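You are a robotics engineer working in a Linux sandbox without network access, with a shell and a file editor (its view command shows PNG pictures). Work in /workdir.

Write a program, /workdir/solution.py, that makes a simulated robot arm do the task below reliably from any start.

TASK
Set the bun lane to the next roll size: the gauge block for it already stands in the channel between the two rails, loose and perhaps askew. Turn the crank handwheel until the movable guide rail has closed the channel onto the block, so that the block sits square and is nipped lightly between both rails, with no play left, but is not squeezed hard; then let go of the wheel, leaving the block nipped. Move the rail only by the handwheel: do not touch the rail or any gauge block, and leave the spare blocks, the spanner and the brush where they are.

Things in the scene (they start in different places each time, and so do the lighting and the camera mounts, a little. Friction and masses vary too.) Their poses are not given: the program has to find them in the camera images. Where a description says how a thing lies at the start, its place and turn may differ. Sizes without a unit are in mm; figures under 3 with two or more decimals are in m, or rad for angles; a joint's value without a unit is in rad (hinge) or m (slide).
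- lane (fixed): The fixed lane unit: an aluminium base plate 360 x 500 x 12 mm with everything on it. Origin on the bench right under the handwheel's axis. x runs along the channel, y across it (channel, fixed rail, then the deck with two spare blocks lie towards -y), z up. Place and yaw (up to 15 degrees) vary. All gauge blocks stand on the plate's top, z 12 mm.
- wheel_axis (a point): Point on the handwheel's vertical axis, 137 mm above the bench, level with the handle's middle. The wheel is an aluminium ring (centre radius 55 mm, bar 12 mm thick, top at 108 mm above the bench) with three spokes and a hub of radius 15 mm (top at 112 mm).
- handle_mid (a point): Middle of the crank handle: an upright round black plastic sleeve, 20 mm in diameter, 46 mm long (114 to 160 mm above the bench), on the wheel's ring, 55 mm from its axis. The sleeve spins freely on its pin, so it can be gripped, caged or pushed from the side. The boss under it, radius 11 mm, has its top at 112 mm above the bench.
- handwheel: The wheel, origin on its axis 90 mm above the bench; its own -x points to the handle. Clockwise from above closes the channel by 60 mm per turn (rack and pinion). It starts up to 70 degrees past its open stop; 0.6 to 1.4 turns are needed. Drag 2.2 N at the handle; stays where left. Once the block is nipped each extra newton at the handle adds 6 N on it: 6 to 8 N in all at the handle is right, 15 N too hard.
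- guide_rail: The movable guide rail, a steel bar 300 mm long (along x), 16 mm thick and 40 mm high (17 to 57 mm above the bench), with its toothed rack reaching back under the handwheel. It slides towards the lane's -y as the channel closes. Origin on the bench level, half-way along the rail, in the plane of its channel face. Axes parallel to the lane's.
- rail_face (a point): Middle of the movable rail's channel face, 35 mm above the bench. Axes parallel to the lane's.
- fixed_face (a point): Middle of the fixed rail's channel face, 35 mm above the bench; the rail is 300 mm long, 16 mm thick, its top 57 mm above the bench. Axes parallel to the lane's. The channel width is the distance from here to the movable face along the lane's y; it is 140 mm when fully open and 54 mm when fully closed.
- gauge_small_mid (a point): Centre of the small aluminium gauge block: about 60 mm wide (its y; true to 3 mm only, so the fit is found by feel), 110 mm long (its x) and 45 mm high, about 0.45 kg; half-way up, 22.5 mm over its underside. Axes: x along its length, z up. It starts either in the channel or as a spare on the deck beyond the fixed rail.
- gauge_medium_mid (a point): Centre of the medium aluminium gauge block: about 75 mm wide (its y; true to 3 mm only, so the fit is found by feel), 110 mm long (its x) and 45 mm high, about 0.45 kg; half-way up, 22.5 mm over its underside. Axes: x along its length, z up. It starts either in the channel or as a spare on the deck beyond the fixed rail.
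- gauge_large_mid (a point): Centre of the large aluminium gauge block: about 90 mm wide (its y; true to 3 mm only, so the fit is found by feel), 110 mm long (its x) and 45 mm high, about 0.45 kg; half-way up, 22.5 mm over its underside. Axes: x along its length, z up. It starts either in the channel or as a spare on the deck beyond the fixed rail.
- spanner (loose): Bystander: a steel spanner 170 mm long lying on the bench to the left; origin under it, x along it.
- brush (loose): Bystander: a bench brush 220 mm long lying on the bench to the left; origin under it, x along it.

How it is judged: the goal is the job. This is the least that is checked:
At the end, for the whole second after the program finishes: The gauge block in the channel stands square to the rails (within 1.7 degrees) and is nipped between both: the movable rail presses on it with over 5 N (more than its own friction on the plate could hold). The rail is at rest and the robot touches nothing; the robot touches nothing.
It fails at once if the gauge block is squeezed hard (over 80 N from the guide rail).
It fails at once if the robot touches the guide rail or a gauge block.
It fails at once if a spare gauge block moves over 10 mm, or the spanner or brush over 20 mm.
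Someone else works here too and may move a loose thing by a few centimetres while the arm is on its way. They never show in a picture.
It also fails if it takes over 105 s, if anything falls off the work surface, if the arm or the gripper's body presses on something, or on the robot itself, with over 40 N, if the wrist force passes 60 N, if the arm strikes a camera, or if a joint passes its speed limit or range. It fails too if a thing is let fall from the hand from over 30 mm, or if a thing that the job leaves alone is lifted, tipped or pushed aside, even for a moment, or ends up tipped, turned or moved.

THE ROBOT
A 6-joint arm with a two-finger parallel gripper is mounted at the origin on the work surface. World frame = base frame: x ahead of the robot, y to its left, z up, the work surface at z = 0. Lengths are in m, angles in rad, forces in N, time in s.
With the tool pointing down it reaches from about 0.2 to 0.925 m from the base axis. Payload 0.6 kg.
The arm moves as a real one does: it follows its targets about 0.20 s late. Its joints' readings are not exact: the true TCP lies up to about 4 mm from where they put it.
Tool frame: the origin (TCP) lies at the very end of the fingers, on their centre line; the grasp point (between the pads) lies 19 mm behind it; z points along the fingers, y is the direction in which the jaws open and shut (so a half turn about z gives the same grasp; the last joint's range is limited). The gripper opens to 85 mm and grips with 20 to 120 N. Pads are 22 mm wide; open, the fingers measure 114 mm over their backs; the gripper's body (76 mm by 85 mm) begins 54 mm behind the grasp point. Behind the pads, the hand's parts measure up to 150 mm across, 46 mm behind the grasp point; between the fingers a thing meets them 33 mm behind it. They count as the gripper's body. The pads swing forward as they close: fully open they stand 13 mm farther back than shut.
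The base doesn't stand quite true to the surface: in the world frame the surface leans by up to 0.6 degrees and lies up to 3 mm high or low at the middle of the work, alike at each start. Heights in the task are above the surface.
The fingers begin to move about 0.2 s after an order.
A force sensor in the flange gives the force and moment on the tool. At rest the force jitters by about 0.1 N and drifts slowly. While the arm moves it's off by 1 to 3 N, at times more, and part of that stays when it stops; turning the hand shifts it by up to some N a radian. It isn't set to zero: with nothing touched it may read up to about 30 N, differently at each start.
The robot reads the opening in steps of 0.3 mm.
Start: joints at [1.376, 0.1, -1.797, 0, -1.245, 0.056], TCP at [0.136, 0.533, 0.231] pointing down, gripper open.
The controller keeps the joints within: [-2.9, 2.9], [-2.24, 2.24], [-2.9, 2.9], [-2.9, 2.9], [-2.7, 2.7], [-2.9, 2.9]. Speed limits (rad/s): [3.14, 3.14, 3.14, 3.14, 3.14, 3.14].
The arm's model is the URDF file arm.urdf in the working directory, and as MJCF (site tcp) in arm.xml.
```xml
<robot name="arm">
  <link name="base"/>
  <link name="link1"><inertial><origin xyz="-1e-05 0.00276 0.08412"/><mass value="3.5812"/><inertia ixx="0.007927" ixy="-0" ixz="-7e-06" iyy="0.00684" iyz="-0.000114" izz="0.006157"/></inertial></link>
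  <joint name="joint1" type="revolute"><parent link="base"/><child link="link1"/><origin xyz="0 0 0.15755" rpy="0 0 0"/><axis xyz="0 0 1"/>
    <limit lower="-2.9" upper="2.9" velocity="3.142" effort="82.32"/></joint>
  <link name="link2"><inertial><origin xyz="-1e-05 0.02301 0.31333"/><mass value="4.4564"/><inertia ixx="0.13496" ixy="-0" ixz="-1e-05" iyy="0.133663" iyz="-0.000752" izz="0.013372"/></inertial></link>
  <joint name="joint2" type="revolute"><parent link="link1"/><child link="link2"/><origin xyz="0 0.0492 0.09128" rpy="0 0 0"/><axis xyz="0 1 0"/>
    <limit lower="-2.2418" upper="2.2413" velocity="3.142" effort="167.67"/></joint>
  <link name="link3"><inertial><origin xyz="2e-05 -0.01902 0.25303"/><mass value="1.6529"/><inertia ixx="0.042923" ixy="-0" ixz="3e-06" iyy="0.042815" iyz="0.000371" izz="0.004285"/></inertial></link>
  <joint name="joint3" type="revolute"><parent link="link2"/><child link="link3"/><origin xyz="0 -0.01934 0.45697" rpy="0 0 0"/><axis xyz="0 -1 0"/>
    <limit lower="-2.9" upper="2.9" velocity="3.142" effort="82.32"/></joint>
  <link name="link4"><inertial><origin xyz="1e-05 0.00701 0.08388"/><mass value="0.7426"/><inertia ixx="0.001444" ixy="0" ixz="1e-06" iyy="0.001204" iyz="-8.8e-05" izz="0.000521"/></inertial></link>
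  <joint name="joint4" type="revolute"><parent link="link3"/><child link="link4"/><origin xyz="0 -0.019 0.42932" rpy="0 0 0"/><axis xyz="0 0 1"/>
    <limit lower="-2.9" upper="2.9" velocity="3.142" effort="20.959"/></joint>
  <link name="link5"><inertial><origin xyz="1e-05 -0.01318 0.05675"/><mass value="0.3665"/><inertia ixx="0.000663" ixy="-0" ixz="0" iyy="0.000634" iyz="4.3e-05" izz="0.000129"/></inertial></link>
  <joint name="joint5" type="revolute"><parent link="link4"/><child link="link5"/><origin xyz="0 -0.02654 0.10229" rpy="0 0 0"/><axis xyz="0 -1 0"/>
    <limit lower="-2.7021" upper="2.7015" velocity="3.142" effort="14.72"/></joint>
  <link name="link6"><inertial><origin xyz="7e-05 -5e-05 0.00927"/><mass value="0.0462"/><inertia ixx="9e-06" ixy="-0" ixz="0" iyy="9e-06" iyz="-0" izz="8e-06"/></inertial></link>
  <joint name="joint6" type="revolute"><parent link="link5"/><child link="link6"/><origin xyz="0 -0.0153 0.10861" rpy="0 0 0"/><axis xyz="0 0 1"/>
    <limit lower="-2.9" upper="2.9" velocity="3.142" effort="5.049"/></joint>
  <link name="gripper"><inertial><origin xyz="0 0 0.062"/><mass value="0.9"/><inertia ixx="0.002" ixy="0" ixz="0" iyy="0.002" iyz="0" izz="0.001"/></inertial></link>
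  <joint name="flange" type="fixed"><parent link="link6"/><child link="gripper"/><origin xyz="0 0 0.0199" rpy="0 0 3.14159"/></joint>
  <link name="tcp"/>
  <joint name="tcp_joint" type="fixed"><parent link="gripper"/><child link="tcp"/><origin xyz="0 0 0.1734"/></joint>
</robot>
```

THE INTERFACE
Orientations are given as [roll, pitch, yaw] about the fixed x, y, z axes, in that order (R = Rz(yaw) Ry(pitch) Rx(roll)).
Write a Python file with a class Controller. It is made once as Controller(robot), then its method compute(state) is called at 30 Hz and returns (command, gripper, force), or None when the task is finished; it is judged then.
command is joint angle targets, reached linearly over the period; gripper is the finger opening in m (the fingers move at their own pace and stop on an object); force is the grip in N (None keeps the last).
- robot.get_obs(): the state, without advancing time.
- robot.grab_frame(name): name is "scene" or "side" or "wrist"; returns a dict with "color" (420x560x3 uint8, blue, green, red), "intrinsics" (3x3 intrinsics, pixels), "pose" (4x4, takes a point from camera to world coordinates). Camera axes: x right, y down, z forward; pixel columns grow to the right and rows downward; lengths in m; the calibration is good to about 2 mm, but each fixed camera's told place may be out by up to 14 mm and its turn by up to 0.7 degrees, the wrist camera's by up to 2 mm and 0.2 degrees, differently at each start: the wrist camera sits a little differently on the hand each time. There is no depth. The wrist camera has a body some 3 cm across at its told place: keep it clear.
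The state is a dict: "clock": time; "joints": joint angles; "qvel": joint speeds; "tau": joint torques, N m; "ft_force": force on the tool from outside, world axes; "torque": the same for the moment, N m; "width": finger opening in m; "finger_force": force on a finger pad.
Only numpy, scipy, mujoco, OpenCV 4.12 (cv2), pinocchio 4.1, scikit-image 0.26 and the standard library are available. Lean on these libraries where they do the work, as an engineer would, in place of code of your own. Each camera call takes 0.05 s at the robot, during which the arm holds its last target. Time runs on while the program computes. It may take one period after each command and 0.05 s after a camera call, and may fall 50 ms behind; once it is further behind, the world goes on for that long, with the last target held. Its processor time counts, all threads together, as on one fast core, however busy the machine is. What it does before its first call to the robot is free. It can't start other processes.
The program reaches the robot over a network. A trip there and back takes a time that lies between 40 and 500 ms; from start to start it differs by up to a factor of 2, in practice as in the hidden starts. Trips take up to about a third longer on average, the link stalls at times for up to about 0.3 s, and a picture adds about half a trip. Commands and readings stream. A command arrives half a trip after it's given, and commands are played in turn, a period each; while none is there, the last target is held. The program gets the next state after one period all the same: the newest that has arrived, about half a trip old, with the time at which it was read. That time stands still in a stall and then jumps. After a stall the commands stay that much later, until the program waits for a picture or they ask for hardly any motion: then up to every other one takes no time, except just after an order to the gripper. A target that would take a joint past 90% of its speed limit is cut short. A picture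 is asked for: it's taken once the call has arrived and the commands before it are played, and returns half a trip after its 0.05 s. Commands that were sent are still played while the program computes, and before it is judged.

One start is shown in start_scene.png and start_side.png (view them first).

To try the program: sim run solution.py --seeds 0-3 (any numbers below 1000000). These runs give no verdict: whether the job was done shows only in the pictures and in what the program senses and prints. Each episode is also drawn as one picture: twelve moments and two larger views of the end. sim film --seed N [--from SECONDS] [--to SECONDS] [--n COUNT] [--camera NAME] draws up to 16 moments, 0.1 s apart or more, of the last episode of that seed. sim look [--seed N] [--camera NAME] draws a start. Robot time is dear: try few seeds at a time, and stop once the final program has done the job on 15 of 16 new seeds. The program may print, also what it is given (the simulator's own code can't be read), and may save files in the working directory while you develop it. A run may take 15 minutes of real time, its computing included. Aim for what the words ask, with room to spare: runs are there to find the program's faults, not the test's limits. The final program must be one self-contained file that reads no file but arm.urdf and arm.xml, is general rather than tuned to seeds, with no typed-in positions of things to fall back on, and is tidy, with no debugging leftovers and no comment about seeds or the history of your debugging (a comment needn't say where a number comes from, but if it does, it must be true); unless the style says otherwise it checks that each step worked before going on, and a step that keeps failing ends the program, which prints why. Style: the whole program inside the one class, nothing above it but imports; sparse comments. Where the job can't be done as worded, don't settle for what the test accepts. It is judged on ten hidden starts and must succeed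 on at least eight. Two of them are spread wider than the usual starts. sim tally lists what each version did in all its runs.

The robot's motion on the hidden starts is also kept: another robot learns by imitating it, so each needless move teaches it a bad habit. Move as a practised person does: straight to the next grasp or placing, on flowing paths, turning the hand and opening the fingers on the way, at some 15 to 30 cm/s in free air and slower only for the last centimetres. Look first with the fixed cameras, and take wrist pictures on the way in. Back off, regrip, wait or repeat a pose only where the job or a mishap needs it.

View /workdir/start_scene.png

View /workdir/start_side.png

```bash
cd /workdir; ls -la; cat arm.xml; sim --help; nproc
```

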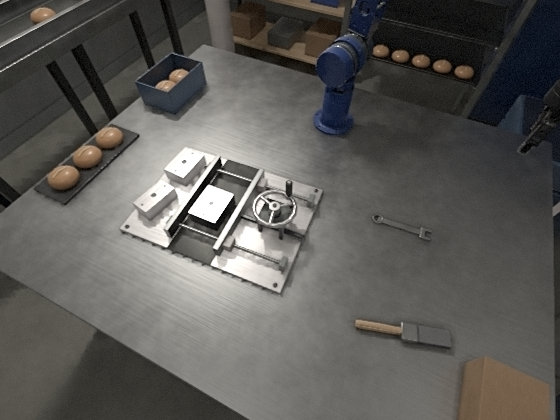

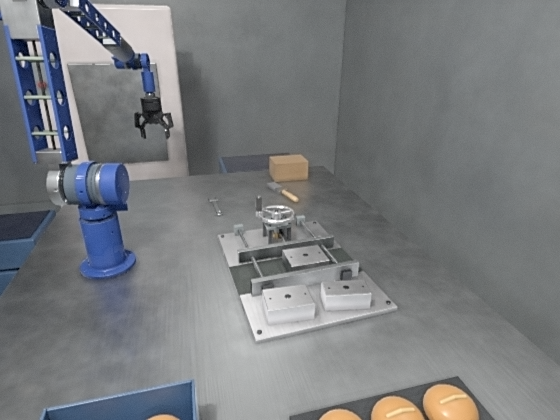

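```text
total 640
drwxr-xr-x  3 agent agent   4096 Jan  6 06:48 .
drwxr-xr-x 23 root  root    4096 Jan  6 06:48 ..
-rw-r--r--  1 agent agent   3026 Jan  1  1970 arm.urdf
-rw-r--r--  1 agent agent   2065 Jan  1  1970 arm.xml
drwxr-xr-x  2 agent agent   4096 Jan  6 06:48 pics
-rw-r--r--  1 agent agent 325328 Jan  1  1970 start_scene.png
-rw-r--r--  1 agent agent 305735 Jan  1  1970 start_side.png
<mujoco model="arm">
  <compiler angle="radian" eulerseq="XYZ"/>
  <worldbody>
    <body name="link1" pos="0 0 0.15755" euler="0 0 0">
      <joint name="joint1" axis="0 0 1" range="-2.9 2.9" armature="1.83"/>
      <inertial pos="-1e-05 0.00276 0.08412" mass="3.5812" fullinertia="0.007927 0.00684 0.006157 -0 -7e-06 -0.000114"/>
      <body name="link2" pos="0 0.0492 0.09128" euler="0 0 0">
        <joint name="joint2" axis="0 1 0" range="-2.2418 2.2413" armature="4.4"/>
        <inertial pos="-1e-05 0.02301 0.31333" mass="4.4564" fullinertia="0.13496 0.133663 0.013372 -0 -1e-05 -0.000752"/>
        <body name="link3" pos="0 -0.01934 0.45697" euler="0 0 0">
          <joint name="joint3" axis="0 -1 0" range="-2.9 2.9" armature="1.55"/>
          <inertial pos="2e-05 -0.01902 0.25303" mass="1.6529" fullinertia="0.042923 0.042815 0.004285 -0 3e-06 0.000371"/>
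          <body name="link4" pos="0 -0.019 0.42932" euler="0 0 0">
            <joint name="joint4" axis="0 0 1" range="-2.9 2.9" armature="0.279"/>
            <inertial pos="1e-05 0.00701 0.08388" mass="0.7426" fullinertia="0.001444 0.001204 0.000521 0 1e-06 -8.8e-05"/>
            <body name="link5" pos="0 -0.02654 0.10229" euler="0 0 0">
              <joint name="joint5" axis="0 -1 0" range="-2.7021 2.7015" armature="0.238"/>
              <inertial pos="1e-05 -0.01318 0.05675" mass="0.3665" fullinertia="0.000663 0.000634 0.000129 -0 0 4.3e-05"/>
              <body name="link6" pos="0 -0.0153 0.10861" euler="0 0 0">
                <joint name="joint6" axis="0 0 1" range="-2.9 2.9" armature="0.00859"/>
                <inertial pos="7e-05 -5e-05 0.00927" mass="0.0462" fullinertia="9e-06 9e-06 8e-06 -0 0 -0"/>
                <body name="gripper" pos="0 0 0.0199" euler="0 0 3.14159">
                  <inertial pos="0 0 0.062" mass="0.9" diaginertia="0.002 0.002 0.001"/>
                  <site name="tcp" pos="0 0 0.1734"/>
                </body>
              </body>
            </body>
          </body>
        </body>
      </body>
    </body>
  </worldbody>
</mujoco>usage: sim [-h] {run,look,film,tally} ...

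positional arguments:
  {run,look,film,tally}

options:
  -h, --help            show this help message and exit
4
```

```bash
cd /workdir; sim run -h; sim look -h; sim film -h; ls pics; for s in 1 2 3; do sim look --seed $s; done; ls pics
```

```bash
cd /workdir; python3 -c "
import cv2
a=cv2.imread('start_scene.png')[130:310,110:340]; b=cv2.imread('start_side.png')[170:350,190:420]
cv2.imwrite('/tmp/z.png',np.vstack([cv2.resize(x,None,fx=4,fy=4,interpolation=cv2.INTER_CUBIC) for x in (a,b)])) if (np:=__import__('numpy')) else 0"
```

View /tmp/z.png

```text
usage: sim run [-h] [--seeds SEEDS] [--film] program

positional arguments:
  program

options:
  -h, --help     show this help message and exit
  --seeds SEEDS
  --film
usage: sim look [-h] [--seed SEED] [--camera CAMERA]

options:
  -h, --help       show this help message and exit
  --seed SEED
  --camera CAMERA
usage: sim film [-h] [--seed SEED] [--from START] [--to STOP] [--n N]
                [--camera CAMERA]

options:
  -h, --help       show this help message and exit
  --seed SEED
  --from START
  --to STOP
  --n N
  --camera CAMERA
picture: /workdir/pics/look_1.png
picture: /workdir/pics/look_2.png
picture: /workdir/pics/look_3.png
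look_1.png
look_2.png
look_3.png
```

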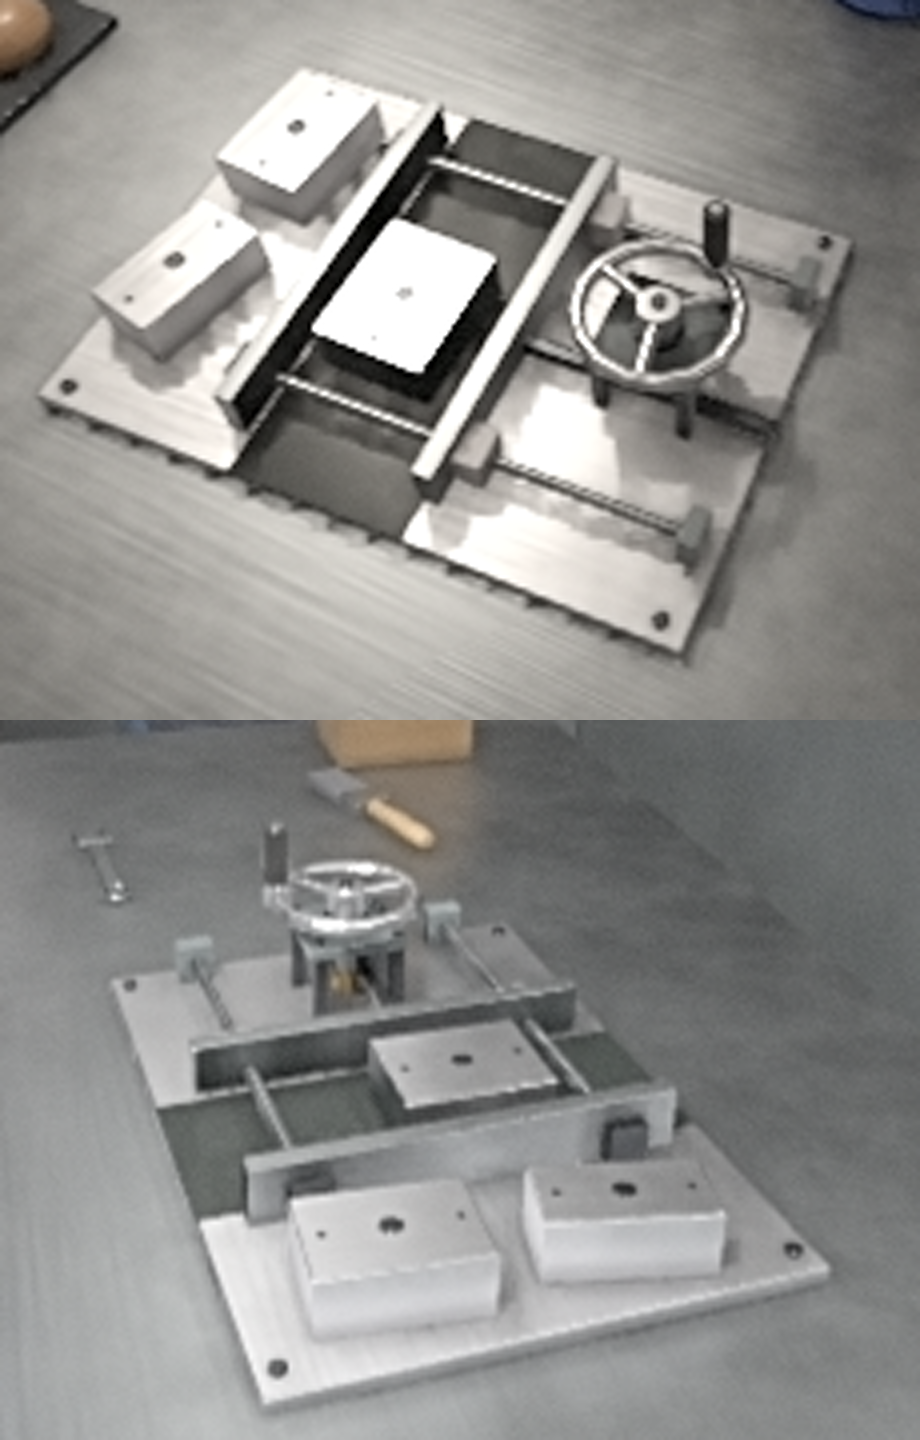

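View /workdir/pics/look_1.png

View /workdir/pics/look_2.png

View /workdir/pics/look_3.png

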